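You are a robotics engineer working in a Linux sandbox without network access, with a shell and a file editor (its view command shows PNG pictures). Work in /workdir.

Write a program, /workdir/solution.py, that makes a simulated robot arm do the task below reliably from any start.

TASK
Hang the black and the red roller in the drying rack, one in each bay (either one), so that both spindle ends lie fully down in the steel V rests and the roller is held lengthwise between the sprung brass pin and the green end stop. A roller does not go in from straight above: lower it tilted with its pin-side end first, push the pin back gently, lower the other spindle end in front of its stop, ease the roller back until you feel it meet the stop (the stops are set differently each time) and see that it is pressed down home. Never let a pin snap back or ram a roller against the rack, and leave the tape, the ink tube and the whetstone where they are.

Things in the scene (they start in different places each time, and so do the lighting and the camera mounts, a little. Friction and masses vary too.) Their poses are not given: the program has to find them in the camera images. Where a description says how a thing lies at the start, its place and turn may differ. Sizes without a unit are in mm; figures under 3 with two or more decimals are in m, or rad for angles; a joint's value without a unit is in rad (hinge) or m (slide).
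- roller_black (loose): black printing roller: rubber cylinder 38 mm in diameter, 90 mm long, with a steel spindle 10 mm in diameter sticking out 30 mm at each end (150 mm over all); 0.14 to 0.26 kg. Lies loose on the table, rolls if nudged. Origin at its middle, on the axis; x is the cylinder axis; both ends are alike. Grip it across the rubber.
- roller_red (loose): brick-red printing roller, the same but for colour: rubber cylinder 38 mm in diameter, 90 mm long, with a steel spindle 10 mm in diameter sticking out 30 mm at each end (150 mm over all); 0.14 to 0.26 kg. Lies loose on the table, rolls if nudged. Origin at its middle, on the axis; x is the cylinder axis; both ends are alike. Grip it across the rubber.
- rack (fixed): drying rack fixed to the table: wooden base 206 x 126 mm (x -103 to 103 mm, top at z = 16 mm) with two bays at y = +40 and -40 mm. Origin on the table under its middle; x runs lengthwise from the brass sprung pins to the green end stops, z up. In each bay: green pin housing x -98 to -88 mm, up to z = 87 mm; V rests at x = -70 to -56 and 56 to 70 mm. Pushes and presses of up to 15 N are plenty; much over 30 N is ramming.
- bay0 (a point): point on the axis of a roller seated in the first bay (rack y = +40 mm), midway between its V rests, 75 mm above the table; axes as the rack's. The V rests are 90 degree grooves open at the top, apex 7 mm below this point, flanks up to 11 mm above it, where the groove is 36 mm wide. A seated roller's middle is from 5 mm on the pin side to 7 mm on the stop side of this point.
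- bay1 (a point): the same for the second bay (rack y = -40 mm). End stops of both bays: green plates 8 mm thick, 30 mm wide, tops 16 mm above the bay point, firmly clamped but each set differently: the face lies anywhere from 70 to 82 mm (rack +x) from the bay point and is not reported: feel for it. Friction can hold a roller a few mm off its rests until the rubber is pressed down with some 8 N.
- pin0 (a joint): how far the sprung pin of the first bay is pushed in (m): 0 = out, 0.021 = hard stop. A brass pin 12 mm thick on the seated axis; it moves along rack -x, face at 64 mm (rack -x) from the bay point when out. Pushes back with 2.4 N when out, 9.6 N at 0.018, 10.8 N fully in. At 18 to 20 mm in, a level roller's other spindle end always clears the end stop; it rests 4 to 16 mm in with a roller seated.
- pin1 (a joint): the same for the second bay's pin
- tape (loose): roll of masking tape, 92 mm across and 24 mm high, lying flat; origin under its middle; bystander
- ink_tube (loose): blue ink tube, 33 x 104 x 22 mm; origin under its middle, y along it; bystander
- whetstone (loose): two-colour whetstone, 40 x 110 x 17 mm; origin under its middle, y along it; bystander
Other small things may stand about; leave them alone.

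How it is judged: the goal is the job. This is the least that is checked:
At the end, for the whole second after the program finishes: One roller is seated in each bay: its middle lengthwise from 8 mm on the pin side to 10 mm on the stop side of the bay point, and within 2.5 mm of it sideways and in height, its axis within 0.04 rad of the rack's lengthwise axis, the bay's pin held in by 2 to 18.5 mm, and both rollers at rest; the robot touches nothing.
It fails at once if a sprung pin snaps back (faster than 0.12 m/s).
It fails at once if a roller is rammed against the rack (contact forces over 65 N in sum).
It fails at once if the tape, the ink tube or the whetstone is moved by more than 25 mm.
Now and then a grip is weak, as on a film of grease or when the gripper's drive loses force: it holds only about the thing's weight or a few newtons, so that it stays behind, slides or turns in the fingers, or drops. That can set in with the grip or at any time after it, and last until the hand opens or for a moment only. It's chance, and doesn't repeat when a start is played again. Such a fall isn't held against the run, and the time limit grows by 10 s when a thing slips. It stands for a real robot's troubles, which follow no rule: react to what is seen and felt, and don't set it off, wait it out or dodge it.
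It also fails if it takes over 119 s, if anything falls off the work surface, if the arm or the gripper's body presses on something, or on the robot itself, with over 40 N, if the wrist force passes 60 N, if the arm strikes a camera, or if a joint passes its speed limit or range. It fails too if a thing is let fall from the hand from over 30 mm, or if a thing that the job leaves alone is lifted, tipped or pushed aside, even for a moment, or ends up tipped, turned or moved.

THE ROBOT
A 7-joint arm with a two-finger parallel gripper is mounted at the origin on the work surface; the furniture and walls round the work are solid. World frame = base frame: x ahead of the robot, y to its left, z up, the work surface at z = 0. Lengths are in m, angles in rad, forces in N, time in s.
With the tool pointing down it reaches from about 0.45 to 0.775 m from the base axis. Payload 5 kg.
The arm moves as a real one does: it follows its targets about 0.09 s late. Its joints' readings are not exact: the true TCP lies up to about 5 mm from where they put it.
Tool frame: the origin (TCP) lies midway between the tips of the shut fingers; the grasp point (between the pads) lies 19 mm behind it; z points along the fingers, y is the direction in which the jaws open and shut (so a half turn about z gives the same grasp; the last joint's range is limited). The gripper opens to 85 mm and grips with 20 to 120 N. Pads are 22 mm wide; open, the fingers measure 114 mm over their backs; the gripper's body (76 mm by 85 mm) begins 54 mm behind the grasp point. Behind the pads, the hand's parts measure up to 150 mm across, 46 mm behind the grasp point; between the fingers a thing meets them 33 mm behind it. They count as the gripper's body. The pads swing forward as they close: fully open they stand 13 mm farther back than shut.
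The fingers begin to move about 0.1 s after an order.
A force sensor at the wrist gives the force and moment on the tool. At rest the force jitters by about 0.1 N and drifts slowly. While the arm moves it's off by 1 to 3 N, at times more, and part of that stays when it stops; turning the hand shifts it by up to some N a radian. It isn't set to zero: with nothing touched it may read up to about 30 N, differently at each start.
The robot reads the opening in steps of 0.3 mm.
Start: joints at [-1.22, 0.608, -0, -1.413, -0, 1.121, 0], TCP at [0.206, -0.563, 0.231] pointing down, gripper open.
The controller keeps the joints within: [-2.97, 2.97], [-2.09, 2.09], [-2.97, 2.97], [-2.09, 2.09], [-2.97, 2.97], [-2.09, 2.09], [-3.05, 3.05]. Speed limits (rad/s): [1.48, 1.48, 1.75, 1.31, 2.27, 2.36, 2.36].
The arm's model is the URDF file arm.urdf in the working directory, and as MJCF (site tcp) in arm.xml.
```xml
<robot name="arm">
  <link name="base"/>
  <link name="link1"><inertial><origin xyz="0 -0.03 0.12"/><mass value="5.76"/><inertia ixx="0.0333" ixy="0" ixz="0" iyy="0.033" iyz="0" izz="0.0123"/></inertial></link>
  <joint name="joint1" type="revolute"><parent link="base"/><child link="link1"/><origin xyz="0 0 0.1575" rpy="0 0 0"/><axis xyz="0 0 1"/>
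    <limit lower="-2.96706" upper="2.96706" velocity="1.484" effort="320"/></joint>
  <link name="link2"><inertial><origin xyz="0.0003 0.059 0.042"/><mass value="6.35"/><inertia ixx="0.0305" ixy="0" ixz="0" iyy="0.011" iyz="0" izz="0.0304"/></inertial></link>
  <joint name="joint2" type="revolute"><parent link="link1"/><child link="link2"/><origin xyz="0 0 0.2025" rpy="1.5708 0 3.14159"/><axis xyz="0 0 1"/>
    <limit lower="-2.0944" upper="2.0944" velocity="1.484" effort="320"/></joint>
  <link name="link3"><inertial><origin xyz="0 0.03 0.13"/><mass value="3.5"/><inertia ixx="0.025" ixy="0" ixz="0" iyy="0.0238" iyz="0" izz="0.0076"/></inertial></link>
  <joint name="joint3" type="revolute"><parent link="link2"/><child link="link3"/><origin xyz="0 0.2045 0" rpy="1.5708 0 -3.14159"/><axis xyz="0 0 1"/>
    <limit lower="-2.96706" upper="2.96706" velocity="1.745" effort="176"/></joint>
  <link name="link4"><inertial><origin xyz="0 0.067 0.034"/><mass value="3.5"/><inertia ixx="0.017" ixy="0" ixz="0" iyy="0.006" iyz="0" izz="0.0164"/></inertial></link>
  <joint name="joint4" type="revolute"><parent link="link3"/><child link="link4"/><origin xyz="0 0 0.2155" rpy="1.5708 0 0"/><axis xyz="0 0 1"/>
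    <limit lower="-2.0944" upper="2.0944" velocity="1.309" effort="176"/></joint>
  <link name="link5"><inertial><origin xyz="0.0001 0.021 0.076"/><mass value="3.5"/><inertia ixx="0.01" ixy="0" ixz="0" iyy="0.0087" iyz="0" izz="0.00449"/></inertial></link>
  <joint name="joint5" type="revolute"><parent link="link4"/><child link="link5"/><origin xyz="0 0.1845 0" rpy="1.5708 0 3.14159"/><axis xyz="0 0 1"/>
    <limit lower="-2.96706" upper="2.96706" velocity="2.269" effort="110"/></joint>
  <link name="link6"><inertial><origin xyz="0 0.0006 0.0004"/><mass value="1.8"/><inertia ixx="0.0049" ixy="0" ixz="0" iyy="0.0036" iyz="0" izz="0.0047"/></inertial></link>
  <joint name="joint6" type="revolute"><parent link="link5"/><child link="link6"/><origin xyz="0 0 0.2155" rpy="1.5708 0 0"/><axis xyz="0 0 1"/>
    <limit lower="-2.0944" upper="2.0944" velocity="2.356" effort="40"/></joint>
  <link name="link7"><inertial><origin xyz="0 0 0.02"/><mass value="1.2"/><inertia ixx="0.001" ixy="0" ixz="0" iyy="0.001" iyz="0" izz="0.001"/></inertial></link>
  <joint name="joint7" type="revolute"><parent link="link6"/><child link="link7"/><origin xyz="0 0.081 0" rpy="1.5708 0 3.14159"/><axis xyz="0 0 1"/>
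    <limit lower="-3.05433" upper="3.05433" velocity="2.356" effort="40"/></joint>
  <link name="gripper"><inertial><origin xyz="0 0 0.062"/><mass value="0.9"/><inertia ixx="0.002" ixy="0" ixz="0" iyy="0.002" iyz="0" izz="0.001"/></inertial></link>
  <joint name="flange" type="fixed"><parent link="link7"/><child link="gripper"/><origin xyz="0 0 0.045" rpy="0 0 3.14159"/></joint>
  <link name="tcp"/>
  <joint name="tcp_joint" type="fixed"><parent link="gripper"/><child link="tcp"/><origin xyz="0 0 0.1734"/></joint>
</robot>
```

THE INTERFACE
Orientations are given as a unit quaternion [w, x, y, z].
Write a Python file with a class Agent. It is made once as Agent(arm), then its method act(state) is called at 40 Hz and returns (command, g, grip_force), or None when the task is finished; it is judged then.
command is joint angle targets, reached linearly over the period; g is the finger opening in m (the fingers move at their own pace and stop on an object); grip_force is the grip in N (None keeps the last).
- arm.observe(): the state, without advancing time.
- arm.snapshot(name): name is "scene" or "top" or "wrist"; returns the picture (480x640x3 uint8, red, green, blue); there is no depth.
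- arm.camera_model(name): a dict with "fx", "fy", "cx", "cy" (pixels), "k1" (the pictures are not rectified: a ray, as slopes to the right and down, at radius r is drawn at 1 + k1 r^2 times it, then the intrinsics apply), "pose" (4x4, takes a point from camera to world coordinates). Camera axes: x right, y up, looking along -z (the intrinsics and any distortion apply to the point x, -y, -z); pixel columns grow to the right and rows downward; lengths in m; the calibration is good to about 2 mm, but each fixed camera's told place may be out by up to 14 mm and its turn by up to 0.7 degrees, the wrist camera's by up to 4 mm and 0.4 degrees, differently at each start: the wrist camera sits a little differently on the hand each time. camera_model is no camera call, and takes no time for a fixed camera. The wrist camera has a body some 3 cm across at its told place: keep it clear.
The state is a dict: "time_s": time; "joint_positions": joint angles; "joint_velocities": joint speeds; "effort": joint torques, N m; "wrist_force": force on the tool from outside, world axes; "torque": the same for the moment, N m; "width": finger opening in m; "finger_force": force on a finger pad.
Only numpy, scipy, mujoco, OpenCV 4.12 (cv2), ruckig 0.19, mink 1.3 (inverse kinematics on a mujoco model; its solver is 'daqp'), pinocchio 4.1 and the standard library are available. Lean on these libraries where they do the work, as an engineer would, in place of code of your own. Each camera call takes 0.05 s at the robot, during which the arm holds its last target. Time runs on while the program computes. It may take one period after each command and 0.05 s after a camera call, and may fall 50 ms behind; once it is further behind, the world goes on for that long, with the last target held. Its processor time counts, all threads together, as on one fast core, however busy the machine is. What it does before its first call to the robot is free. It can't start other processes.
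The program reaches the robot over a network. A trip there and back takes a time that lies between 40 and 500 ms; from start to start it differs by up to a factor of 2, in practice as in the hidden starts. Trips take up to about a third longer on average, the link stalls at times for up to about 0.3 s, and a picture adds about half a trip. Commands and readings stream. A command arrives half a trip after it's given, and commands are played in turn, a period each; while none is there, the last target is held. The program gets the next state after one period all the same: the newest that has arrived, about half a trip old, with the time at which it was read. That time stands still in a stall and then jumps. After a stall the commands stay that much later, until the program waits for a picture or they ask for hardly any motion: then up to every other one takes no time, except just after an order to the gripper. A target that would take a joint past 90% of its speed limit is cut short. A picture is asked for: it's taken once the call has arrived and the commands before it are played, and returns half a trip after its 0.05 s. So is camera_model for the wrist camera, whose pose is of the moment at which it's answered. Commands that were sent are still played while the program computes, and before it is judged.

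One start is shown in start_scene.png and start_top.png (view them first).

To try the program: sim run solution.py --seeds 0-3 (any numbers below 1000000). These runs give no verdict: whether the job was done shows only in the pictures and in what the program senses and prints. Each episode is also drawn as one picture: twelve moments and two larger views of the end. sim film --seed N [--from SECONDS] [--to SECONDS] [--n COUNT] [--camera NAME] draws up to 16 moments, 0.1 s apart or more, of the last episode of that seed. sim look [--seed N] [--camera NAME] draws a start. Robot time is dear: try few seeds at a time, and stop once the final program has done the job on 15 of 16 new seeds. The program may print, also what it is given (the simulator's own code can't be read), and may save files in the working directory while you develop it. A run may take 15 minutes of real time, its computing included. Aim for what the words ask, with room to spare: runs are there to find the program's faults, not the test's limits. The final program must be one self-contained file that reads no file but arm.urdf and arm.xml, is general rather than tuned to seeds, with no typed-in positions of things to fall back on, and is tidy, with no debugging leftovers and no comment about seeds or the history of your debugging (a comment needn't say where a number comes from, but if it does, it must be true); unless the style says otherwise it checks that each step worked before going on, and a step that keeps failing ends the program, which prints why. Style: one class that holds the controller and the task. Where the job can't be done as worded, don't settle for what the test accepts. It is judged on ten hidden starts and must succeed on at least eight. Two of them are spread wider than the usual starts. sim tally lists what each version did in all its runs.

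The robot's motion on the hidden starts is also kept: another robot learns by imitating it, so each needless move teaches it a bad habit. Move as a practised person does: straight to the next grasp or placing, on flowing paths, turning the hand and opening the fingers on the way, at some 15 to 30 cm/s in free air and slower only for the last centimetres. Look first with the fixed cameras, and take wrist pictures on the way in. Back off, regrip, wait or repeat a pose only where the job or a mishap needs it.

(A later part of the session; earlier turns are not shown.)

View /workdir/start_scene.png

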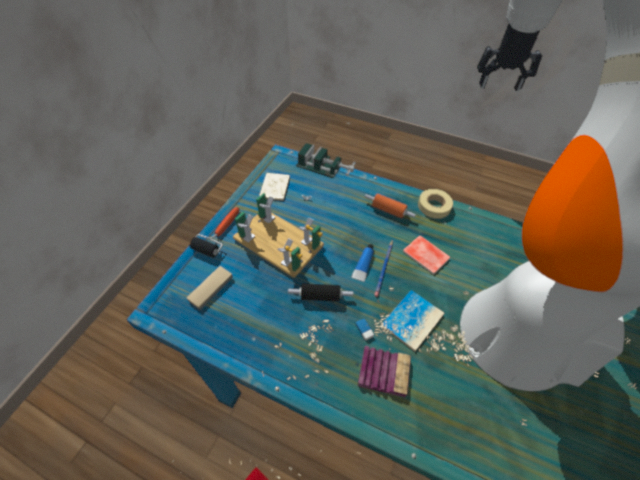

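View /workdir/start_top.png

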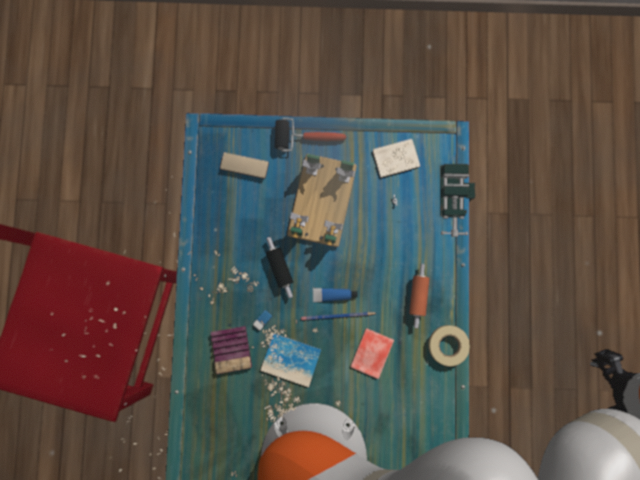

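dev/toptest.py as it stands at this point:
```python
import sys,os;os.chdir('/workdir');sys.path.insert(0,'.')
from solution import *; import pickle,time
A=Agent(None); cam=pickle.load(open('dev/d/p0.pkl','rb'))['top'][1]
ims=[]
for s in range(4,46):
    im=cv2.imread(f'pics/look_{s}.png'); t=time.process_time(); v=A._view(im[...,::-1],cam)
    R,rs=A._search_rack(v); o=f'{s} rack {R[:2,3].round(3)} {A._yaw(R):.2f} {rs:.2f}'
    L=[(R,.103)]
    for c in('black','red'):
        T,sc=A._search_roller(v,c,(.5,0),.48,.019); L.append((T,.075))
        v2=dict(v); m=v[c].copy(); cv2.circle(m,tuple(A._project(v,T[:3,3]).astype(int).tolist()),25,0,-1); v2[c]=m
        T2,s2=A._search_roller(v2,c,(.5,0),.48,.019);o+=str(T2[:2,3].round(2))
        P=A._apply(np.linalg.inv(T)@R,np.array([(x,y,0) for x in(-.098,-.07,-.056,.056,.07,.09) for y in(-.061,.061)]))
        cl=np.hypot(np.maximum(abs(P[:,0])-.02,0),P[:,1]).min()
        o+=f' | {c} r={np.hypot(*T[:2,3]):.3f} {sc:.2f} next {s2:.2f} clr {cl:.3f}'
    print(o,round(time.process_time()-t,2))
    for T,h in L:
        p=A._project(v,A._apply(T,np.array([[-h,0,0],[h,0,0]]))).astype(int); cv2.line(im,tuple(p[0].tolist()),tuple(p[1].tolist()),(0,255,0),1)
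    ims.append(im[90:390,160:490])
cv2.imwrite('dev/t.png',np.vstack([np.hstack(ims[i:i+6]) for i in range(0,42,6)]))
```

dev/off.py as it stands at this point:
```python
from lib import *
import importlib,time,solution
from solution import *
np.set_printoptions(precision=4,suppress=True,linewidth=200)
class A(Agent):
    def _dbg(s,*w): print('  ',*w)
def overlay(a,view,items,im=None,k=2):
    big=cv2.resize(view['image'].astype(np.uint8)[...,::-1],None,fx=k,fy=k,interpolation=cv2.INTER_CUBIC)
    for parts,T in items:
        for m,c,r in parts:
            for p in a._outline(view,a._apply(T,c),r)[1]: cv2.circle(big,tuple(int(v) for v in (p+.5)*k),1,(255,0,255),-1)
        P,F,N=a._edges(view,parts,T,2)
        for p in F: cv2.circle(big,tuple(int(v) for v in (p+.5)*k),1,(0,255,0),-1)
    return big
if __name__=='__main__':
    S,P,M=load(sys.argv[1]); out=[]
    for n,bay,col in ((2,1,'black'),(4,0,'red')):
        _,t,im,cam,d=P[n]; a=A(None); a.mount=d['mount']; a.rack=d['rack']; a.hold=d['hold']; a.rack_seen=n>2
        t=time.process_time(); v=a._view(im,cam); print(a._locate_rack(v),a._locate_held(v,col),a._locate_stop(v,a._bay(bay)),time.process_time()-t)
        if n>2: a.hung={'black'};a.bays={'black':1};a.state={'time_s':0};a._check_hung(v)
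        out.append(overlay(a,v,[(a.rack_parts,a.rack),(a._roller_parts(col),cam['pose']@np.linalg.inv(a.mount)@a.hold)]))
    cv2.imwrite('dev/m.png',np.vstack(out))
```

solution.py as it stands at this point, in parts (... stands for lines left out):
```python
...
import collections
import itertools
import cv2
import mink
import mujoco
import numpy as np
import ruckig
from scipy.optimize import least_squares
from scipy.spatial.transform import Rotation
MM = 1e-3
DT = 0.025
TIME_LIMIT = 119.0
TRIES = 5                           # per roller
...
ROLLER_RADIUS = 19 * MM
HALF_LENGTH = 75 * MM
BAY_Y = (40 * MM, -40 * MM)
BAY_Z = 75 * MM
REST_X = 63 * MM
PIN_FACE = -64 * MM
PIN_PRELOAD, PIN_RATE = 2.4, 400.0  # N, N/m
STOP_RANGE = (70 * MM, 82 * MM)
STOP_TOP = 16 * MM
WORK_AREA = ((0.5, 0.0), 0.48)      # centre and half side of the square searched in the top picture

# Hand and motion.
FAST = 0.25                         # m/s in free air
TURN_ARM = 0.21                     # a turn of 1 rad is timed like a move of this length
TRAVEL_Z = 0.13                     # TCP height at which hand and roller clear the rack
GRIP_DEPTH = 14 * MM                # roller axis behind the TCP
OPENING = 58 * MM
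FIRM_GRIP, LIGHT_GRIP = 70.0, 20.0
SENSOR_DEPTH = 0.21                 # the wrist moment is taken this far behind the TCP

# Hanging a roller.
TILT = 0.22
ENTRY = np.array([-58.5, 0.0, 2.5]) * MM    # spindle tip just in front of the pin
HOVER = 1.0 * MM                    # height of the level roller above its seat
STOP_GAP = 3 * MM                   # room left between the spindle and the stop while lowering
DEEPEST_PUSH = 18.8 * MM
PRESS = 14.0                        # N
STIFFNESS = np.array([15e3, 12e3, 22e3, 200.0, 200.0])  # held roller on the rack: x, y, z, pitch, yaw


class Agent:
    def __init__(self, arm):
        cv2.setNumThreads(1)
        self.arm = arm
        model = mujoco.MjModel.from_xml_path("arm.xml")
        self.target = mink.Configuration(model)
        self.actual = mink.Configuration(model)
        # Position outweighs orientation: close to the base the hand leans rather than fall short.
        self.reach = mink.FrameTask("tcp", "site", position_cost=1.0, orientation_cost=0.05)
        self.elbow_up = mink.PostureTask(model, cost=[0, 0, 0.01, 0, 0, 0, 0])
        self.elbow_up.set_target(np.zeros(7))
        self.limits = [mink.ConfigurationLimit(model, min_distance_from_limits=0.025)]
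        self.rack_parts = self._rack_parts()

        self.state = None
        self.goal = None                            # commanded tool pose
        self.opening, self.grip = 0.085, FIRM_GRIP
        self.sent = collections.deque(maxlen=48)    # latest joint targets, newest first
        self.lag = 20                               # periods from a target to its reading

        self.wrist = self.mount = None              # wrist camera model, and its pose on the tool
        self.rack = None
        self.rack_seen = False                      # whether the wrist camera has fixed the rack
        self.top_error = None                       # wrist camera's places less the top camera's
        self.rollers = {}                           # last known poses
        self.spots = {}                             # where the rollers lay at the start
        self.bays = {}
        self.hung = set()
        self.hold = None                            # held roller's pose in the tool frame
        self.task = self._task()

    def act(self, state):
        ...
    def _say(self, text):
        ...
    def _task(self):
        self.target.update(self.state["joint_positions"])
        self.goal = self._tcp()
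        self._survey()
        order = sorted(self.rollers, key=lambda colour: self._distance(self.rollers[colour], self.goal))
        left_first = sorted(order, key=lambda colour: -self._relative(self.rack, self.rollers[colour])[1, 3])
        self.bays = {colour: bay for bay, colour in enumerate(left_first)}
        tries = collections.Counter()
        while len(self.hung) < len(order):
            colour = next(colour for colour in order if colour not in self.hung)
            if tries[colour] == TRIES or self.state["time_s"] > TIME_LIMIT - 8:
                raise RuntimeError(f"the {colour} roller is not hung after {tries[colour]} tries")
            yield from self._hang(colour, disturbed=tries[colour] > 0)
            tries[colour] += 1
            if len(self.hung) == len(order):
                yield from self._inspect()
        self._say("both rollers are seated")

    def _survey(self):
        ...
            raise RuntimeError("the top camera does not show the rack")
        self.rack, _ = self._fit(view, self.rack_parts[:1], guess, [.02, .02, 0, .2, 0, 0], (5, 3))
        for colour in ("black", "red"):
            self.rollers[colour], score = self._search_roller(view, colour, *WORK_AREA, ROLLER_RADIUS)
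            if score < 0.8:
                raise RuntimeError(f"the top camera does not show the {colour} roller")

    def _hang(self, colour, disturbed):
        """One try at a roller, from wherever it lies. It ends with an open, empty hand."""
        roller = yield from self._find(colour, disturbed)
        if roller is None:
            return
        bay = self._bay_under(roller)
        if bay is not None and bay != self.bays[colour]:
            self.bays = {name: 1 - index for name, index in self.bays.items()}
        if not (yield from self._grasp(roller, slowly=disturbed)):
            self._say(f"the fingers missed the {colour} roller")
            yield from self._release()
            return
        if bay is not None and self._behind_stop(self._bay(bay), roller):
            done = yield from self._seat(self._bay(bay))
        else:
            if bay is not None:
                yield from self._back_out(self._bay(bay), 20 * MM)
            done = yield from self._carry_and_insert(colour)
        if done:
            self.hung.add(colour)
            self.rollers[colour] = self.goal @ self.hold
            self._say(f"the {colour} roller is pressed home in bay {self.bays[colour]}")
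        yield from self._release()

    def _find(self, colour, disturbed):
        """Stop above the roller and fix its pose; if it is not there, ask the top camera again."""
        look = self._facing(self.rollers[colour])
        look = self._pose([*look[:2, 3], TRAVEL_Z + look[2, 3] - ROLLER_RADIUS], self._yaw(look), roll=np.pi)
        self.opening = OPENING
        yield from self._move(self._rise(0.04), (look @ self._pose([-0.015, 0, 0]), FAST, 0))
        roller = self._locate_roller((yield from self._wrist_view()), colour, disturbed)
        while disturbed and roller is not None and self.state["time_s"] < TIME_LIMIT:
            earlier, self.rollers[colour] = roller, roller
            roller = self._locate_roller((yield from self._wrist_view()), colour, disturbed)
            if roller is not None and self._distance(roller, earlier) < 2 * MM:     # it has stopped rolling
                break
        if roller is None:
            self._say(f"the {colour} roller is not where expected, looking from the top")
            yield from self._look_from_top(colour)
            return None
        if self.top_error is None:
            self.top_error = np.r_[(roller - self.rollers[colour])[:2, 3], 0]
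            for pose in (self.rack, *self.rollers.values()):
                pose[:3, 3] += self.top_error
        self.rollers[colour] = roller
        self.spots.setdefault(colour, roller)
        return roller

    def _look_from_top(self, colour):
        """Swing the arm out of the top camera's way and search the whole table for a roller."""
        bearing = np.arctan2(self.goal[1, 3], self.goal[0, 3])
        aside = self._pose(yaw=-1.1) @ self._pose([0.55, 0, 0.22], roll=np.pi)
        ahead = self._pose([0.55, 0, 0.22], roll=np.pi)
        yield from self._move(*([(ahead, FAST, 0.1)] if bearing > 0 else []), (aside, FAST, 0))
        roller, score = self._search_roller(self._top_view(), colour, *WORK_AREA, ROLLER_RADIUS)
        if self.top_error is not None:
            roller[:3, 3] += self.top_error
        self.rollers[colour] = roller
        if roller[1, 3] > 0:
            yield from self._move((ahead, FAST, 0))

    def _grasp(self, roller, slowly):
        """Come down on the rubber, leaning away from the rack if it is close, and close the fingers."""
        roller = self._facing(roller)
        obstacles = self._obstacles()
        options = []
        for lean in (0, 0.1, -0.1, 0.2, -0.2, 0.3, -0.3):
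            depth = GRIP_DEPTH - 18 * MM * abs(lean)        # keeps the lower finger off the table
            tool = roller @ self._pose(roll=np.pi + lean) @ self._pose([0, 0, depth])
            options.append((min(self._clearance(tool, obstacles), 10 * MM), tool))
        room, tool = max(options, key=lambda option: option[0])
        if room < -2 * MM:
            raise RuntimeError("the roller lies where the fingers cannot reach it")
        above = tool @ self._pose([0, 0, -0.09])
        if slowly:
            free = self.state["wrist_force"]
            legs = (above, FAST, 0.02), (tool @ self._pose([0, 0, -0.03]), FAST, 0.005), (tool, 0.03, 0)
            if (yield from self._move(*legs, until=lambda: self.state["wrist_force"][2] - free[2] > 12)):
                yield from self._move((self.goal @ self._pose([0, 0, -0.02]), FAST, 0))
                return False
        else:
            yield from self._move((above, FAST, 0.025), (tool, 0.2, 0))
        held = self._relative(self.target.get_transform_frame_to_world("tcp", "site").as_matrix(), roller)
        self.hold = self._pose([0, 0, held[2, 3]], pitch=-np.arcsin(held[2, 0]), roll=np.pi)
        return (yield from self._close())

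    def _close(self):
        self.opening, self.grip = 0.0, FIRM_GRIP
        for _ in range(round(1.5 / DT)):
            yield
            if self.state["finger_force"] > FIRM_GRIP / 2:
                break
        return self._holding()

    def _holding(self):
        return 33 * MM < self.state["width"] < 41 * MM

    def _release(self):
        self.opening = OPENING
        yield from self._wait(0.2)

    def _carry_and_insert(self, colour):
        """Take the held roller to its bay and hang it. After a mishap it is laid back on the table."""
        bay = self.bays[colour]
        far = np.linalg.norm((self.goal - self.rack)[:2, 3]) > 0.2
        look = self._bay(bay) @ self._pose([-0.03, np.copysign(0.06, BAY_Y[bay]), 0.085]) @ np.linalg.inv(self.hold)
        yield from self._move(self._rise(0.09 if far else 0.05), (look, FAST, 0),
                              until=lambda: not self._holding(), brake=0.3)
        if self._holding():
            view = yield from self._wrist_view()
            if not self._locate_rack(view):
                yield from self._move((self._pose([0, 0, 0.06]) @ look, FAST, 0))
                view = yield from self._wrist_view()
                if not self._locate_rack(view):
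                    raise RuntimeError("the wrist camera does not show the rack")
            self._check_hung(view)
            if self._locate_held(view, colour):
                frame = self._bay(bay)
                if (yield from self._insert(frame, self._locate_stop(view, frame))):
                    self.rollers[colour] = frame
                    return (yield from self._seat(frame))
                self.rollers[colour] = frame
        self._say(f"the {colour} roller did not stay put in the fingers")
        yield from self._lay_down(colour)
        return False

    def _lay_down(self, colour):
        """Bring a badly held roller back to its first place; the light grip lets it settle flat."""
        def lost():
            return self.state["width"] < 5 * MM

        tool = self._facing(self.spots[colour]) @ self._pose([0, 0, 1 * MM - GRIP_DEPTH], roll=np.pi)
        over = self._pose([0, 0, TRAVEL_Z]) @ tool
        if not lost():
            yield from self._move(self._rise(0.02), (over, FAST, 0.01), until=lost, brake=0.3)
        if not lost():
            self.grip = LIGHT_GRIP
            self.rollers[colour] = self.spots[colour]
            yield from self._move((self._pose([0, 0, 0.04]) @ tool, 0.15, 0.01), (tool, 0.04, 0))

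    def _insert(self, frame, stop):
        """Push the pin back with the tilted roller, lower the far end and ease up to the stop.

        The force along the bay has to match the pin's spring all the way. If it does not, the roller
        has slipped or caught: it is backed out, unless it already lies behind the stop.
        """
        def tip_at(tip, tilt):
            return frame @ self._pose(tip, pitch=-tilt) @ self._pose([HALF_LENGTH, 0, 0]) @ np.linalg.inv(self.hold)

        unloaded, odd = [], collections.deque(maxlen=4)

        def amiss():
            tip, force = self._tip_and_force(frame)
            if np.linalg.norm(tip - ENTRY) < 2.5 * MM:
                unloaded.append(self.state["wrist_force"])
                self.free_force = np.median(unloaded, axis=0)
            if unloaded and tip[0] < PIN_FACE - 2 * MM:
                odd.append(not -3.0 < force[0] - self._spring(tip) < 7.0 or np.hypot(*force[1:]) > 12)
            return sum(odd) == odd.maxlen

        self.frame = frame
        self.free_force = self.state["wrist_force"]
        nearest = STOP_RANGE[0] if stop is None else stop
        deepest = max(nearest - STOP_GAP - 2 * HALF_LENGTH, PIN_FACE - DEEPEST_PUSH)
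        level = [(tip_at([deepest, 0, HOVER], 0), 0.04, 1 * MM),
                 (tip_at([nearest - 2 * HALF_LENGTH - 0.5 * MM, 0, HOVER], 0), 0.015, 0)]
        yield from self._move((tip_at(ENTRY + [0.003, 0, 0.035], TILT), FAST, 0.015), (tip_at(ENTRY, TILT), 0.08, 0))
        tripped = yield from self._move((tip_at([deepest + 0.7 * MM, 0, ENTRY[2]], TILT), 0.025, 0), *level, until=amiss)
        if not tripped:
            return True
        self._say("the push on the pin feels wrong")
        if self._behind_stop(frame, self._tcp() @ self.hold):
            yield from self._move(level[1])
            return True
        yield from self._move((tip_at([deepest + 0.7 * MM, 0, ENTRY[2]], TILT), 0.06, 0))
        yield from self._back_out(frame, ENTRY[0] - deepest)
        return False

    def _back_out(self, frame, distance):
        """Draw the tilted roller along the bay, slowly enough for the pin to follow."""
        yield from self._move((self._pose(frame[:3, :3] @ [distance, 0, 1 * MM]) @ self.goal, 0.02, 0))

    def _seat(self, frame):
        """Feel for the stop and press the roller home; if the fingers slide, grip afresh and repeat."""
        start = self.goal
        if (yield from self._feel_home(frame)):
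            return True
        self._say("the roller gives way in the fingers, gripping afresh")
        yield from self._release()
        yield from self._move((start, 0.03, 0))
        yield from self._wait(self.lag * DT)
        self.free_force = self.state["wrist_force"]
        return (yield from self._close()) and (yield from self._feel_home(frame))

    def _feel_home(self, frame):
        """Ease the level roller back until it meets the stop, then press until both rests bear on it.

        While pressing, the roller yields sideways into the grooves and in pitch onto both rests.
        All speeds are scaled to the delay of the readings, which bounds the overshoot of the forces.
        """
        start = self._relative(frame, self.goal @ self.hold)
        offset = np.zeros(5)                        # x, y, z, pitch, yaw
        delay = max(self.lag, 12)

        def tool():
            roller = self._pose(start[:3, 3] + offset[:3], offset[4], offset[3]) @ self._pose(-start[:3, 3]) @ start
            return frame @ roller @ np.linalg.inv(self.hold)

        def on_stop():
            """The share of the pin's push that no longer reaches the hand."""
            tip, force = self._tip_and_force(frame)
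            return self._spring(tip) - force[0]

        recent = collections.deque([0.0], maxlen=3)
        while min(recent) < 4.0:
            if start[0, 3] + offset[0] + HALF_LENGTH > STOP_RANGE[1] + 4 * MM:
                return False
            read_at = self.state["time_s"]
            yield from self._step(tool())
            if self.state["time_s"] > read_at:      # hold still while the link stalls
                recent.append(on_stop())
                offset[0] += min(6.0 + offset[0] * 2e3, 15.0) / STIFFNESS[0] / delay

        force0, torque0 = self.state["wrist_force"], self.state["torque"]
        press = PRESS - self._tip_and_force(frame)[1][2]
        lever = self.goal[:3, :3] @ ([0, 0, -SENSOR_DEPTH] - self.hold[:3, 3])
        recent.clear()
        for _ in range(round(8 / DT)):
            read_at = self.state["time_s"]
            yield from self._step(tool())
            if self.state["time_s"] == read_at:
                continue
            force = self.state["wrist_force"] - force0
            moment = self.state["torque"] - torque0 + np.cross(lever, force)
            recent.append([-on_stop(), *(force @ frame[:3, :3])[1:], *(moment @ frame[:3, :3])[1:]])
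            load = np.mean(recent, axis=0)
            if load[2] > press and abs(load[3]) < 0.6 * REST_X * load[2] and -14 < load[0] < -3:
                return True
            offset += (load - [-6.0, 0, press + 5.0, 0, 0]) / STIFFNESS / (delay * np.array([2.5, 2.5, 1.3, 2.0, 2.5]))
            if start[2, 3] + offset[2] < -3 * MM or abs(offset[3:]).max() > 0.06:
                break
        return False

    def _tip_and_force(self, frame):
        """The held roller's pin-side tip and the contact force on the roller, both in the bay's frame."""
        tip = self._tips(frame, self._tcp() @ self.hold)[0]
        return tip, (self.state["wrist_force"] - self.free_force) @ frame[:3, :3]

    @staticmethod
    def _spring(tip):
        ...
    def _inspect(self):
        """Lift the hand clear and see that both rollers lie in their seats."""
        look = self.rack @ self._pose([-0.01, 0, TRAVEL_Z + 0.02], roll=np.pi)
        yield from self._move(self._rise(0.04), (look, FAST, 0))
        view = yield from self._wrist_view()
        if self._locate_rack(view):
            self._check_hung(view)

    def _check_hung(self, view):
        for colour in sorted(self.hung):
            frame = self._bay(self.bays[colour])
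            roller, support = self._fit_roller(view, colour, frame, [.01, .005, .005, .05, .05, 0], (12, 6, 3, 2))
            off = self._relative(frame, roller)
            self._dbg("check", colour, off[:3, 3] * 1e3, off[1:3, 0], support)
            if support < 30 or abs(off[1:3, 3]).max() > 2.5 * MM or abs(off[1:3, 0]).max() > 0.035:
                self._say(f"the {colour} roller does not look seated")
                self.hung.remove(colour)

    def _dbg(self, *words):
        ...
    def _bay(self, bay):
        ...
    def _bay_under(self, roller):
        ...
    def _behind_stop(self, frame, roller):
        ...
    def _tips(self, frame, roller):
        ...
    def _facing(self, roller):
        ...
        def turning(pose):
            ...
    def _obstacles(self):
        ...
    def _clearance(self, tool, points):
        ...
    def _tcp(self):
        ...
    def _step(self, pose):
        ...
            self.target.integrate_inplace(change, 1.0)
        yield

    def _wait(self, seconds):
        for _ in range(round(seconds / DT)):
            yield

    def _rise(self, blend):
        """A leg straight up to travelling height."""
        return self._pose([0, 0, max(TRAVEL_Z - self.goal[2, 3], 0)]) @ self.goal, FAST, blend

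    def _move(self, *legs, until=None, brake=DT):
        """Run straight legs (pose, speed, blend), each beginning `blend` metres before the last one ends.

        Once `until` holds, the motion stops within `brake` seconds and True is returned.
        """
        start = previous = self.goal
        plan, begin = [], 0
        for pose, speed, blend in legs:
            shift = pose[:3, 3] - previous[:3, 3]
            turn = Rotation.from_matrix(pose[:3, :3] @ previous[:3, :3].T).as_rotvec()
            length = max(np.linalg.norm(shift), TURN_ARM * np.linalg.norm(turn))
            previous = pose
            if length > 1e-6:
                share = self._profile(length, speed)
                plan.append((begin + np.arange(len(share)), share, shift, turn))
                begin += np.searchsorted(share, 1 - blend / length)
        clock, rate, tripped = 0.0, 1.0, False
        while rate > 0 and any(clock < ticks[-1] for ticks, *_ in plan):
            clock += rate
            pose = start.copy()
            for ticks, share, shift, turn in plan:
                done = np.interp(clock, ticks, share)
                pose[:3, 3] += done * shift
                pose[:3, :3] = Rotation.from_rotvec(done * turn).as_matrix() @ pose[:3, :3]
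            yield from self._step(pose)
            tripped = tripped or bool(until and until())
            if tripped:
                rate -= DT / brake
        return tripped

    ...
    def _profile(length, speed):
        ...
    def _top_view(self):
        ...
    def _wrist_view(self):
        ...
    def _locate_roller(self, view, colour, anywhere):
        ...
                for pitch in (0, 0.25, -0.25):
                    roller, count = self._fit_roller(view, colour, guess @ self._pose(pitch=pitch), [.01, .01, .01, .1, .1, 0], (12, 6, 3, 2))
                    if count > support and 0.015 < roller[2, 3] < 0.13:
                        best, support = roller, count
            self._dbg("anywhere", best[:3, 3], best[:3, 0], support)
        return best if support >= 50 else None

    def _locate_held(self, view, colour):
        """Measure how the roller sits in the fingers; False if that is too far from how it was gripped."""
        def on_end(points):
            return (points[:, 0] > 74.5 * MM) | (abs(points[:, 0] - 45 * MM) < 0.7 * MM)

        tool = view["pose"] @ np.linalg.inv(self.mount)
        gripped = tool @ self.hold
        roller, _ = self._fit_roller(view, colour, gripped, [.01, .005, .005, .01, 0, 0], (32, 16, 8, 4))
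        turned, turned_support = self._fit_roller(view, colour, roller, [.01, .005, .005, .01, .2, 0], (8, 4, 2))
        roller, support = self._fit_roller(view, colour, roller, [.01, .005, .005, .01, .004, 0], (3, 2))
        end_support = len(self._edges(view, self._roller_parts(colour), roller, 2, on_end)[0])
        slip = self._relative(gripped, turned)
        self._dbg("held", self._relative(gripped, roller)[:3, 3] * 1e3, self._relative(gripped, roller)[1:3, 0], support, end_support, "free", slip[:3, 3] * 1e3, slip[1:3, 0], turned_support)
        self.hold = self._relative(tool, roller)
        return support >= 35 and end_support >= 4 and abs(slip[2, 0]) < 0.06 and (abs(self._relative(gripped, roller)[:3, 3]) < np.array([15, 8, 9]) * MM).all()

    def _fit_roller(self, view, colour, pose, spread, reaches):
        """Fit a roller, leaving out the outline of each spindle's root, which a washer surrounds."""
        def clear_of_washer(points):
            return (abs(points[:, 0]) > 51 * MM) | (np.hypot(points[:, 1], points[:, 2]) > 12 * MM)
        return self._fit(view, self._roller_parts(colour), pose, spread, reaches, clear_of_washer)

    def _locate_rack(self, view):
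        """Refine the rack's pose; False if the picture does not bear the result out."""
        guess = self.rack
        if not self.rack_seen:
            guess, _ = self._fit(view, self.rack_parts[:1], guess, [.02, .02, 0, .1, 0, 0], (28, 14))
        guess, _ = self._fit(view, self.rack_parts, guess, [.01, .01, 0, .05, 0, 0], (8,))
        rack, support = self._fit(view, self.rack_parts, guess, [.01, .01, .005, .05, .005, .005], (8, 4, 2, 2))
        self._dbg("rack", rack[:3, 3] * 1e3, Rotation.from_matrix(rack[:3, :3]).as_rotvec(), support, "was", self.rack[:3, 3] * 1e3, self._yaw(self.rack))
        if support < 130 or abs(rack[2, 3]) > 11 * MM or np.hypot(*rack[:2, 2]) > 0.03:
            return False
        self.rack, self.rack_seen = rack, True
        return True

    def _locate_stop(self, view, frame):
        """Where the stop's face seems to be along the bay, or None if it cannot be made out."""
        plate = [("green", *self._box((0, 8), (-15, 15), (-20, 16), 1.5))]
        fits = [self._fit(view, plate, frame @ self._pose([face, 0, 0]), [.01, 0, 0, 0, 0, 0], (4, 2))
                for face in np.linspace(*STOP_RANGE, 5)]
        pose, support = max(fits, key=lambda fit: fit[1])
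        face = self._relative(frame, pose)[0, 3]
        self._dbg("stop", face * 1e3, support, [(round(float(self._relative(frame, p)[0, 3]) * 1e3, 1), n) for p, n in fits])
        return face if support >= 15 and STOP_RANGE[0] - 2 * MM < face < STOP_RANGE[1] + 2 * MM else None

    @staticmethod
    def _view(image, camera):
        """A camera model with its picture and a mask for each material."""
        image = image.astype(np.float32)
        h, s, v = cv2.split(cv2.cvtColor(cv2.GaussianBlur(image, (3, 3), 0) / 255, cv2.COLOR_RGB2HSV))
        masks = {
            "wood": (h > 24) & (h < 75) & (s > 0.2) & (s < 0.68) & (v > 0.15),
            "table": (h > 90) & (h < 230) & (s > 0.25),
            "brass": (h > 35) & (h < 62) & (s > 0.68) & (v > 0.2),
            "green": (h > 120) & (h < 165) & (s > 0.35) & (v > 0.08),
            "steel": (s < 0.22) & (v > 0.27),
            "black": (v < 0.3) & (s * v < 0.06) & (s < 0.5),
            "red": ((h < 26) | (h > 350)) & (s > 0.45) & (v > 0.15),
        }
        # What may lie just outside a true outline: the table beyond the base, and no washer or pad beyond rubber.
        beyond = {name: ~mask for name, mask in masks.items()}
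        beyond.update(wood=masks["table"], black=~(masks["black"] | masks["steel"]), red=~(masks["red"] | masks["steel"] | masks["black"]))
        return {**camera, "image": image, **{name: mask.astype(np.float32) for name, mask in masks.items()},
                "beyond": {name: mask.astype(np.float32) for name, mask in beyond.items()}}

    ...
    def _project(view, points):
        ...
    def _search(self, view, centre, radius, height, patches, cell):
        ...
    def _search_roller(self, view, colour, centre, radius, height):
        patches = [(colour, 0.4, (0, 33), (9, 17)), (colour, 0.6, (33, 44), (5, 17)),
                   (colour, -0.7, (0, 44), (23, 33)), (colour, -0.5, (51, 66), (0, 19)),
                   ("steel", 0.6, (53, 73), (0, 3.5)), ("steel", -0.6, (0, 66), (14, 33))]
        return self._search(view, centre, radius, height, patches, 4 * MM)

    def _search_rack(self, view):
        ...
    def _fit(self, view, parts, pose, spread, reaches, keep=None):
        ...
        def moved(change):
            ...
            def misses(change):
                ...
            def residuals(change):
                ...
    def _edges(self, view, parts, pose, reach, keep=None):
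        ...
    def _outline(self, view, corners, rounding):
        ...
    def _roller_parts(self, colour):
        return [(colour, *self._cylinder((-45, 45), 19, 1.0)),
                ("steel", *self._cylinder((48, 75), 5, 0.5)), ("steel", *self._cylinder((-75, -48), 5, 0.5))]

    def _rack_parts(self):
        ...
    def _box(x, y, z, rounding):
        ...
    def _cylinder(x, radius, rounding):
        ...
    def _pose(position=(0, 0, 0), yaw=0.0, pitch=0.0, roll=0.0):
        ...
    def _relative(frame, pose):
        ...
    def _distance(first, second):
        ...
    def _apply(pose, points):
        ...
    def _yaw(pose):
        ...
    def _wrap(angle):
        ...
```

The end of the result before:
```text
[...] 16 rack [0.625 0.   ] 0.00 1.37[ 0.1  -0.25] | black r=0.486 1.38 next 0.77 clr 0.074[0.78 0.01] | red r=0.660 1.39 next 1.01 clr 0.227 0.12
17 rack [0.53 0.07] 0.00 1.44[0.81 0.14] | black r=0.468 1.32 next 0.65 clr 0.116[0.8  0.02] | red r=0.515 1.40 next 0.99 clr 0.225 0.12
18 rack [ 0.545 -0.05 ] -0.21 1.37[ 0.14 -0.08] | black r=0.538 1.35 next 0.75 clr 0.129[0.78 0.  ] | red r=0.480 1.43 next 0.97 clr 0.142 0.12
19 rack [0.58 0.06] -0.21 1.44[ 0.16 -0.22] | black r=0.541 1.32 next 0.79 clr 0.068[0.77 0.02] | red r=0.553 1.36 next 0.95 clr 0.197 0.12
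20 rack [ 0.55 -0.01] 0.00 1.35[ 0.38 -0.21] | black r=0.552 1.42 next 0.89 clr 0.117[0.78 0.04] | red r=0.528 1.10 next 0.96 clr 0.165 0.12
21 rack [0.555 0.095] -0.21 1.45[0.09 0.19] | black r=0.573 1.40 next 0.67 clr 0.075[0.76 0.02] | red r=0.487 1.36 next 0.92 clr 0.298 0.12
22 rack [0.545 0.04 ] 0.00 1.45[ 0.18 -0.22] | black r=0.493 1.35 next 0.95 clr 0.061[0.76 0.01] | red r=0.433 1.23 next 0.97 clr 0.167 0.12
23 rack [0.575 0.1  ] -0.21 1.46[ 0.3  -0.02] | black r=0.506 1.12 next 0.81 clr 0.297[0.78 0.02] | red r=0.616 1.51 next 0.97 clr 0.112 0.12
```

```bash
cd /workdir; python3 - <<'E'
s=open('solution.py').read()
a=s.index("    def _hang(");b=s.index("    def _feel_home")
s=s[:a]+'''    def _hang(self, colour, disturbed):
        """One try at a roller, from wherever it lies. It ends with an open, empty hand."""
        roller = yield from self._find(colour, disturbed)
        if roller is None:
            self._say(f"the {colour} roller is not where it was expected")
            yield from self._look_from_top(colour)
            return
        bay = self._bay_under(roller)
        if bay is not None and bay != self.bays[colour]:
            self.bays = {name: 1 - index for name, index in self.bays.items()}
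        if not (yield from self._grasp(colour, gently=disturbed)):
            self._say(f"the fingers missed the {colour} roller")
            done = False
        elif bay is not None and self._behind_stop(self._bay(bay), roller):
            done = yield from self._seat(self._bay(bay))
        else:
            if bay is not None:
                yield from self._back_out(self._bay(bay))
            done = yield from self._carry_and_insert(colour)
        if done:
            self.hung.add(colour)
            self._say(f"the {colour} roller is pressed home in bay {self.bays[colour]}")
        yield from self._release()

    def _find(self, colour, disturbed):
        """Come in above the roller and fix its pose with the wrist camera; None if it is not there."""
        expected = self._facing(self.rollers[colour])
        look = self._pose([*expected[:2, 3], TRAVEL_Z + (0.04 if disturbed else 0)], self._yaw(expected), roll=np.pi)
        self.opening = OPENING
        yield from self._travel(look @ self._pose([-0.015, 0, 0]))
        roller = self._locate_roller((yield from self._wrist_view()), colour, disturbed)
        rolling = disturbed
        while rolling and roller is not None and self.state["time_s"] < TIME_LIMIT:
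            self.rollers[colour] = roller
            roller = self._locate_roller((yield from self._wrist_view()), colour, disturbed)
            rolling = roller is not None and self._distance(roller, self.rollers[colour]) > 2 * MM
        if roller is not None:
            if not self.top_error.any():
                self.top_error[:2] = (roller - self.rollers[colour])[:2, 3]
                for pose in (self.rack, *self.rollers.values()):
                    pose[:3, 3] += self.top_error
            self.rollers[colour] = roller
        return roller

    def _look_from_top(self, colour):
        """Swing the arm out of the top camera's way and search the whole table for a roller."""
        yield from self._travel(self.parked)
        self.rollers[colour], _ = self._search_roller(self._top_view(), colour, *WORK_AREA, ROLLER_RADIUS)
        self.rollers[colour][:3, 3] += self.top_error

    def _grasp(self, colour, gently):
        """Come down on the rubber, leaning away from the rack if that is close, and close the fingers."""
        roller, obstacles = self._facing(self.rollers[colour]), self._obstacles()
        options = []
        for lean in (0, 0.1, -0.1, 0.2, -0.2, 0.3, -0.3):
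            depth = GRIP_DEPTH - 18 * MM * abs(lean)        # keeps the lower finger off the table
            tool = roller @ self._pose(roll=np.pi + lean) @ self._pose([0, 0, depth])
            options.append((min(self._clearance(tool, obstacles), 10 * MM), tool))
        room, tool = max(options, key=lambda option: option[0])
        self._dbg("grasp", room, tool[2, 2], [round(float(o[0]), 3) for o in options])
        if room < -3 * MM:
            raise RuntimeError(f"the {colour} roller lies where the fingers cannot reach it")
        self.spots.setdefault(colour, tool)
        above = tool @ self._pose([0, 0, max(min(tool[2, 3] - TRAVEL_Z + 0.015, -0.06), -0.11)])
        if gently:
            yield from self._move((above, FAST, 0.02), (tool @ self._pose([0, 0, -0.035]), FAST, 0))
            if (yield from self._move((tool, 0.03, 0), until=self._touch(12))):
                yield from self._move((above, FAST, 0))
                return False
        else:
            yield from self._move((above, FAST, 0.025), (tool, 0.2, 0))
        held = self._relative(self.target.get_transform_frame_to_world("tcp", "site").as_matrix(), roller)
        self.hold = self._pose([0, 0, held[2, 3]], pitch=-np.arcsin(held[2, 0]), roll=np.pi)
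        return (yield from self._close())

    def _close(self):
        """Close the fingers, noting the free hand's force reading on the way; True if they hold the rubber."""
        self.opening, self.grip = 0.0, FIRM_GRIP
        for _ in range(round(1.5 / DT)):
            if self.state["width"] > OPENING - 4 * MM:
                self.free_force = self.state["wrist_force"]
            yield
            if self.state["finger_force"] > FIRM_GRIP / 2:
                break
        return self._holding()

    def _release(self):
        self.opening = OPENING
        yield from self._wait(0.2)

    def _holding(self):
        return 33 * MM < self.state["width"] < 41 * MM

    def _empty(self):
        return self.state["width"] < 5 * MM

    def _track(self, colour):
        """Note where the roller is for as long as it is held; True once it is not."""
        if self._holding():
            self.rollers[colour] = self._tcp() @ self.hold
        return not self._holding()

    def _touch(self, force):
        """A test for a rise of the upward force on the hand over its present reading."""
        now = self.state["wrist_force"][2]
        return lambda: self.state["wrist_force"][2] > now + force

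    def _carry_and_insert(self, colour):
        """Take the held roller to its bay and hang it. After a mishap it is laid back on the table."""
        bay = self.bays[colour]
        # Short of the bay and outside it, the wrist camera sees the rack beside the held roller.
        look = self._bay(bay) @ self._pose([-0.03, np.copysign(0.06, BAY_Y[bay]), 0.085]) @ np.linalg.inv(self.hold)
        yield from self._travel(look, until=lambda: self._track(colour))
        if self._holding():
            view = yield from self._wrist_view()
            if self._locate_held(view, colour):
                if not self._locate_rack(view):
                    yield from self._move((self._pose([0, 0, 0.06]) @ look, FAST, 0))
                    view = yield from self._wrist_view()
                    if not self._locate_rack(view):
                        raise RuntimeError("the wrist camera does not show the rack")
                self._check_hung(view)
                frame = self.rollers[colour] = self._bay(bay)
                if (yield from self._insert(colour, frame, self._locate_stop(view, frame))):
                    return (yield from self._seat(frame))
        self._say(f"the {colour} roller did not stay put in the fingers")
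        yield from self._lay_down(colour)
        return False

    def _lay_down(self, colour):
        """Bring a badly held roller back to its first place, where a light grip lets it settle flat."""
        spot = self._pose([0, 0, 1 * MM]) @ self.spots[colour]
        if not self._empty():
            yield from self._travel(spot @ self._pose([0, 0, -TRAVEL_Z]), (spot @ self._pose([0, 0, -0.075]), FAST, 0),
                                    until=lambda: self._track(colour) and self._empty())
        if not self._empty():
            self.grip = LIGHT_GRIP
            yield from self._move((spot @ self._pose([0, 0, -0.015]), 0.08, 0.003), (spot, 0.02, 0), until=self._touch(12))
            yield from self._wait(0.2)
            self._track(colour)

    def _insert(self, colour, frame, stop):
        """Push the pin back with the tilted roller, lower the far end and come up close to the stop.

        The load has to follow the pin's spring all the way. If it does not, the roller has slipped
        or caught: a picture then tells whether it is in behind the stop or has to be backed out.
        """
        unloaded, surplus, odd = [], [], collections.deque(maxlen=3)

        def amiss():
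            tip, force = self._tip_and_force(frame)
            if np.linalg.norm(tip - ENTRY) < 2.5 * MM:
                unloaded.append(self.state["wrist_force"])
                self.free_force = np.median(unloaded, axis=0)
            if not unloaded or tip[0] > PIN_FACE - 2 * MM:
                return not self._holding()
            # The wrist moment is far quieter than the force, and shows a slip of a few millimetres.
            surplus.append(-frame[:3, 1] @ self.state["torque"] / (SENSOR_DEPTH - GRIP_DEPTH) - self._spring(tip))
            slipped = surplus[-1] < np.median(surplus[:5]) - 1.0 and not self._behind_stop(frame, self._tcp() @ self.hold)
            odd.append(slipped or not -3.5 < force[0] - self._spring(tip) < 7.0 or np.hypot(*force[1:]) > 14)
            return sum(odd) == odd.maxlen

        def near_stop():
            return self._tip_at(frame, [stop - 2 * HALF_LENGTH - 0.6 * MM, 0, HOVER], 0), 0.015, 0

        self.frame = frame
        deepest = max(stop - STOP_GAP - 2 * HALF_LENGTH, PIN_FACE - DEEPEST_PUSH)
        yield from self._move((self._tip_at(frame, ENTRY + [0.003, 0, 0.035], TILT), FAST, 0.015),
                              (self._tip_at(frame, ENTRY, TILT), 0.08, 0))
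        if not (yield from self._move((self._tip_at(frame, [deepest + 0.7 * MM, 0, ENTRY[2]], TILT), 0.025, 0),
                                      (self._tip_at(frame, [deepest, 0, HOVER], 0), 0.04, 1 * MM),
                                      near_stop(), until=amiss)):
            return True
        self._say("the push on the pin feels wrong")
        yield from self._move((self._tcp(), 0.06, 0))       # takes back what was sent since that reading
        if self._empty():
            return False
        if not self._relocate_held((yield from self._wrist_view()), colour):
            self.grip = LIGHT_GRIP
        elif self._behind_stop(frame, self.goal @ self.hold):
            yield from self._move(near_stop())
            return True
        yield from self._back_out(frame)
        return False

    def _back_out(self, frame):
        """Tilt the far end clear of the stop and draw the roller off the pin, slowly enough for it to follow."""
        tip = self._tips(frame, self.goal @ self.hold)[0]
        if tip[0] < ENTRY[0]:
            height = max(tip[2], ENTRY[2])
            yield from self._move((self._tip_at(frame, [tip[0], tip[1], height], TILT), 0.05, 0),
                                  (self._tip_at(frame, [ENTRY[0], tip[1], height], TILT), 0.02, 0))

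    def _seat(self, frame):
        """Feel for the stop and press the roller home; if the fingers slide, grip afresh and repeat."""
        start = self.goal
        if (yield from self._feel_home(frame)):
            return True
        self._say("the roller gives way in the fingers, gripping afresh")
        yield from self._release()
        yield from self._move((start, 0.03, 0))
        yield from self._wait(self.lag * DT)
        return (yield from self._close()) and (yield from self._feel_home(frame))

'''+s[b:]
s=s.replace('''        press = PRESS - self._tip_and_force(frame)[1][2]
''','')
a=s.index('''            force = self.state["wrist_force"] - force0''');b=s.index("    def _tip_and_force")
s=s[:a]+'''            moment = self.state["torque"] - torque0 + np.cross(lever, self.state["wrist_force"] - force0)
            recent.append([-on_stop(), *self._tip_and_force(frame)[1][1:], *(moment @ frame[:3, :3])[1:]])
            load = np.mean(recent, axis=0)
            even = abs(load[1]) < 0.3 * load[2] and abs(load[3]) < 0.35 * REST_X * load[2]
            if load[2] > PRESS and even and load[0] < -3:
                return True
            offset += (load - [-6.0, 0, PRESS + 4.5, 0, 0]) / STIFFNESS / (delay * np.array([2.5, 2.0, 1.3, 2.0, 2.5]))
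            if start[2, 3] + offset[2] < -2.5 * MM or abs(offset[3:]).max() > 0.06:
                break
        return False

    def _tip_at(self, frame, tip, tilt):
        """The tool pose that puts the held roller's pin-side tip at a point of a bay, far end raised by `tilt`."""
        return frame @ self._pose(tip, pitch=-tilt) @ self._pose([HALF_LENGTH, 0, 0]) @ np.linalg.inv(self.hold)

'''+s[b:]
s=s.replace("        yield from self._move(self._rise(0.04), (look, FAST, 0))\n        view","        yield from self._travel(look)\n        view")
s=s.replace("abs(off[1:3, 0]).max() > 0.035","abs(off[1:3, 0]).max() > 0.05")
a=s.index("    def _rise(");b=s.index("    def _move(")
s=s[:a]+'''    def _travel(self, pose, *more, until=None):
        """Rise to travelling height and go across to a pose, keeping the arm's distance from its base."""
        here, there = self.goal[:2, 3], pose[:2, 3]
        top = self._pose([0, 0, max(TRAVEL_Z - self.goal[2, 3], 0)]) @ self.goal
        legs = [(top, FAST, 0.09 if np.linalg.norm(here - self.rack[:2, 3]) > 0.2 else 0.04)]
        middle = (here + there) / 2
        if np.linalg.norm(middle) < INNER_REACH - 0.01 and np.linalg.norm(here - there) > 0.3:
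            via = np.eye(4)
            via[:3, :3] = Rotation.from_matrix([top[:3, :3], pose[:3, :3]]).mean().as_matrix()
            via[:3, 3] = *(middle * (INNER_REACH + 0.05) / np.linalg.norm(middle)), (top[2, 3] + pose[2, 3]) / 2
            legs.append((via, FAST, 0.05))
        yield from self._move(*legs, (pose, FAST, 0.02), *more, until=until, brake=0.3)

'''+s[b:]
a=s.index("    def _locate_held(");b=s.index("    def _fit_roller")
s=s[:a]+'''    def _locate_held(self, view, colour):
        """Measure how the roller sits in the fingers; False if it has slid or turned since it was gripped.

        A held roller lies midway between the pads, so its sideways offset corrects the camera's mount.
        """
        tool = view["pose"] @ np.linalg.inv(self.mount)
        gripped = tool @ self.hold
        roller, _ = self._fit_roller(view, colour, gripped, [.01, .005, .005, .01, 0, 0], (32, 16, 8, 4))
        turned, turned_support = self._fit_roller(view, colour, roller, [.01, .005, .005, .01, .2, 0], (12, 6, 3, 2))
        roller, support = self._fit_roller(view, colour, roller, [.01, .005, .005, .01, .004, 0], (3, 2))
        self._dbg("held", self._relative(gripped, roller)[:3, 3] * 1e3, self._relative(gripped, roller)[1:3, 0], support, "free", self._relative(gripped, turned)[:3, 3] * 1e3, self._relative(gripped, turned)[1:3, 0], turned_support)
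        if support < 35 or not self._end_seen(view, colour, roller):
            return False
        if abs(self._relative(gripped, turned)[2, 0]) > 0.045 and turned_support > 1.1 * support:
            return False
        if (abs(self._relative(gripped, roller)[:3, 3]) > np.array([12, 8, 9]) * MM).any():
            return False
        self.hold = self._relative(tool, roller)
        self.mount[1, 3] -= self.hold[1, 3]
        self.hold[1, 3] = 0.0
        view["pose"] = tool @ self.mount
        return True

    def _relocate_held(self, view, colour):
        """Measure a roller that may have slid along its axis and turned in the fingers; False if it is not seen."""
        tool = view["pose"] @ np.linalg.inv(self.mount)
        fits = [self._fit_roller(view, colour, tool @ self.hold @ self._pose([slide, 0, 0], pitch=turn),
                                 [.01, .002, .01, .005, .2, 0], (20, 10, 5, 3, 2))
                for slide in (0, 0.012) for turn in (0, 0.12, -0.12)]
        fits = [(roller, support) for roller, support in fits if support >= 45 and self._end_seen(view, colour, roller)]
        self._dbg("refit", [(self._relative(tool @ self.hold, r)[[0, 2, 2], [3, 3, 0]].round(4).tolist(), n) for r, n in fits])
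        if fits:
            self.hold = self._relative(tool, max(fits, key=lambda fit: fit[1])[0])
        return bool(fits)

    def _end_seen(self, view, colour, roller):
        """Whether edges across the axis bear out the held roller's lengthwise place."""
        def on_end(points):
            return (points[:, 0] > 74.5 * MM) | (abs(points[:, 0] - 45 * MM) < 0.7 * MM)
        return len(self._edges(view, self._roller_parts(colour), roller, 2, on_end)[0]) >= 4

'''+s[b:]
s=s.replace('''or None if it cannot be made out."""''','''or the nearest it can be if it is not made out."""''').replace("STOP_RANGE[1] + 2 * MM else None","STOP_RANGE[1] + 2 * MM else STOP_RANGE[0]")
s=s.replace("self.top_error = None                       #","self.top_error = np.zeros(3)                #")
s=s.replace("        self.goal = self._tcp()\n        self._survey()","        self.goal = self.parked = self._tcp()\n        self._survey()")
s=s.replace("        self.opening, self.grip = 0.085","        self.parked = None                          # start pose, clear of the top camera's view\n        self.free_force = None                      # wrist force reading with nothing touched\n        self.opening, self.grip = 0.085")
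s=s.replace("# where the rollers lay at the start","# tool poses of the first grasps")
s=s.replace("GRIP_DEPTH = 14","INNER_REACH = 0.42                  # nearer the base the hand cannot point straight down\nGRIP_DEPTH = 14")
s=s.replace("STOP_GAP = 3 * MM  ","STOP_GAP = 4.5 * MM").replace("DEEPEST_PUSH = 18.8 * MM","DEEPEST_PUSH = 19.7 * MM            # as commanded; the arm gives about 1 mm under the spring").replace("TRIES = 5","TRIES = 6")
s=s.replace("self._cylinder((48, 75), 5, 0.5)","self._cylinder((48, 75), 4.9, 0.5)").replace("self._cylinder((-75, -48), 5, 0.5)","self._cylinder((-75, -48), 4.9, 0.5)")
s=s.replace('''            "black": (v''','''            "pale": np.clip((0.45 - s) / 0.25, 0, 1) * (v > 0.27) * ~((h > 15) & (h < 75) & (s > 0.2)),
            "black": (v''').replace("beyond = {name: ~mask for name, mask in masks.items()}",'beyond = {name: ~masks[name] for name in ("brass", "green", "steel")}')
s=s.replace('("steel", 0.6, (53, 73), (0, 3.5)), ("steel", -0.6, (0, 66), (14, 33))]','("pale", 0.8, (53, 73), (0, 3.5)), ("pale", -0.8, (46, 73), (12, 24))]')
open('solution.py','w').write(s)
E
python3 dev/toptest.py | grep -o "black.*" | awk '{printf "%s/%s %s/%s, ",$3,$5,$(NF-5),$(NF-3)}'; echo
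cat > dev/t2.py <<'E'
from off import *
class B(Agent):
    def _dbg(s,*w): s.w=w
for s in sys.argv[1:]:
    S,P,M=load(s)
    for _,t,im,cam,d in P:
        ms=[m[2] for m in M if abs(m[1]-t)<1e-6]
        if any(m.startswith('held') for m in ms):
            c=[x[2].split()[1] for x in M if x[2].startswith('roller') and x[1]<t][-1]; o=[]
            a=B(None); v=a._view(im,cam)
            for dx,dz,p in ((0,0,0),(.008,0,0),(-.008,0,0),(.02,0,0),(-.02,0,0),(0,0,.04),(0,0,-.04),(0,0,.07),(0,0,-.07),(0,0,.15),(0,0,-.15)):
                a.mount=d['mount'].copy(); v['pose']=cam['pose']; a.hold=d['hold']@a._pose([dx,0,dz],pitch=p); r=a._locate_held(v,c)
                if not (dx or p): H=a.hold.copy(); mt=a.mount.copy(); vp=v['pose']; o.append(f'[{a.w[3]},{a.w[7]},{a.w[6][1]:.3f}]')
                o.append(f'{(a.hold-H)[0,3]*1e3:.1f}' if r else 'X')
            o.append('| refit')
            for dx,dz,p in ((-.004,0,0),(-.012,.002,.1),(-.004,-.004,-.12),(-.018,0,-.05)):
                a.mount=mt; v['pose']=vp; a.hold=H@a._pose([dx,0,dz],pitch=p); r=a._relocate_held(v,c); e=np.linalg.inv(H)@a.hold
                o.append(f'{e[0,3]*1e3:.1f},{e[2,3]*1e3:.1f},{e[2,0]:.3f}' if r else 'X')
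            print(s,c,*o)
    # moment residual
    R=[];cur=None
    for _,st,goal,q,g,fr,hold in S:
        if fr is None: continue
        T=np.linalg.inv(fr)@fk(st['joint_positions'])@hold; tip=(T@[-.075,0,0,1])[:3]; far=(T@[.075,0,0,1])[2]
        if np.linalg.norm(tip-ENTRY)<.0025 and (cur is None or cur): cur=[];R.append(cur)
        if cur is not None and tip[0]<-.066 and far>.016 and abs(tip[2])<.004 and abs(tip[1])<.002 and T[2,0]>.05: cur.append(-fr[:3,1]@st['torque']/.196-a._spring(tip))
    print('   surplus',[(np.array([min(r),max(r)])-np.median(r[:5])).round(2) for r in R if r])
E
python3 dev/t2.py 0 1 2 3 4 5
```

```text
1.33/0.77 1.65/0.96, 1.43/0.88 1.49/0.94, 1.49/0.79 1.53/0.87, 1.31/0.81 1.45/0.94, 1.39/0.80 1.35/0.95, 1.45/0.76 1.37/0.91, 1.14/0.92 1.30/0.91, 1.48/0.77 1.54/0.94, 1.21/0.78 1.49/0.89, 1.55/0.94 1.45/0.89, 1.32/0.89 1.47/0.93, 1.53/0.83 1.46/0.95, 1.37/0.77 1.58/0.93, 1.49/0.76 1.53/0.94, 1.57/0.78 1.54/0.90, 1.44/0.91 1.35/0.91, 1.46/0.86 1.05/0.92, 1.38/0.79 1.36/0.88, 1.44/0.78 1.36/0.90, 1.20/0.82 1.60/1.02, 1.52/0.79 1.54/0.96, 1.41/0.82 1.29/0.88, 1.51/0.87 1.36/0.92, 1.54/1.09 1.46/0.91, 1.30/0.77 1.38/0.92, 1.63/0.78 1.48/0.91, 1.45/0.78 1.31/0.88, 1.26/0.77 1.38/0.90, 1.41/0.83 1.49/0.92, 1.40/0.79 1.28/0.90, 1.38/0.81 1.20/0.90, 1.45/0.76 1.26/0.83, 1.48/0.77 1.30/0.94, 1.47/0.78 1.62/0.91, 1.46/0.77 1.36/0.92, 1.48/0.77 1.61/0.94, 1.67/0.78 1.29/0.91, 1.51/0.80 1.22/0.87, 1.41/0.77 1.23/0.90, 1.38/0.80 1.41/0.97, 1.21/0.77 1.63/0.96, 1.49/0.78 1.52/0.94, 
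0 black [91,91,-0.013] 0.0 0.0 -0.0 X X 0.4 -0.1 0.5 -0.1 X X | refit 0.1,0.2,-0.010 0.1,0.2,-0.010 0.1,0.2,-0.009 0.1,0.2,-0.009
0 red [91,90,-0.011] 0.0 -0.0 0.0 X X 0.3 -0.3 0.5 -0.4 X X | refit 0.0,0.2,-0.009 0.0,0.2,-0.007 0.0,0.2,-0.007 0.1,0.2,-0.008
   surplus [array([-0.1 ,  0.88]), array([-0.04,  0.9 ])]
1 black [83,85,-0.018] 0.0 0.0 0.0 X X 0.2 0.2 0.3 X X X | refit 0.0,0.4,-0.012 0.0,0.4,-0.012 0.0,0.3,-0.012 0.0,0.4,-0.012
1 red [100,103,-0.014] 0.0 0.0 -0.0 X X 0.2 -0.2 0.3 X X X | refit 0.1,0.3,-0.010 0.1,0.3,-0.011 0.1,0.3,-0.010 0.1,0.3,-0.011
   surplus [array([-0.01,  0.51]), array([-0.03,  0.43])]
2 black [84,88,-0.032] 0.0 -0.0 -0.0 X X 0.5 -0.3 0.6 -0.4 X X | refit 0.3,1.0,-0.021 0.3,1.0,-0.020 0.3,1.0,-0.021 0.3,1.0,-0.021
2 red [93,102,-0.006] 0.0 -0.0 -0.0 X X 0.3 -0.2 0.3 -0.3 X X | refit 0.1,0.2,-0.006 0.1,0.2,-0.005 0.1,0.2,-0.004 0.1,0.2,-0.005
   surplus [array([-0.06,  0.22]), array([-0.1 ,  0.15])]
3 black [80,79,-0.030] 0.0 -0.0 0.0 X X 0.1 X 0.2 X X X | refit 0.1,-0.0,-0.022 0.1,-0.0,-0.023 0.1,0.0,-0.023 0.1,-0.0,-0.022
3 black [63,72,-0.036] 0.0 0.0 -0.0 X X 0.0 X 0.1 X X 0.0 | refit 0.0,-0.9,-0.034 -0.0,-1.0,-0.034 0.0,-0.9,-0.032 0.0,-0.9,-0.034
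3 red [91,93,-0.012] 0.0 -0.0 0.0 X X 0.3 -0.3 0.4 -0.4 X X | refit -0.0,0.2,-0.008 0.0,0.2,-0.008 -0.0,0.1,-0.007 -0.0,0.2,-0.008
   surplus [array([-8.05,  0.49]), array([-0.02,  0.64]), array([-0.03,  0.45])]
4 black [61,58,-0.028] 0.0 0.0 -0.0 X X 0.0 0.0 0.1 0.1 0.7 0.3 | refit -0.0,0.3,-0.010 -0.0,0.2,-0.014 -0.0,0.2,-0.011 -0.0,0.1,-0.011
4 red [92,95,-0.006] 0.0 -0.0 -0.0 X X 0.3 -0.3 0.4 -0.3 X X | refit 0.1,0.2,-0.007 0.1,0.2,-0.008 0.1,0.2,-0.007 0.1,0.2,-0.007
   surplus [array([-0.12,  0.36]), array([-0.08,  0.36])]
5 red [82,82,-0.008] 0.0 -0.0 -0.0 X X 0.2 -0.3 0.3 -0.4 X X | refit 0.0,0.2,-0.005 0.1,0.2,-0.005 0.0,0.2,-0.004 0.1,0.2,-0.005
5 black [88,93,-0.028] 0.0 0.0 0.0 X X 0.3 -0.2 0.4 -0.3 X X | refit 0.2,0.5,-0.019 0.2,0.6,-0.021 0.2,0.5,-0.019 0.2,0.5,-0.019
   surplus [array([-0.11,  0.68]), array([-0.15,  0.34])]
```

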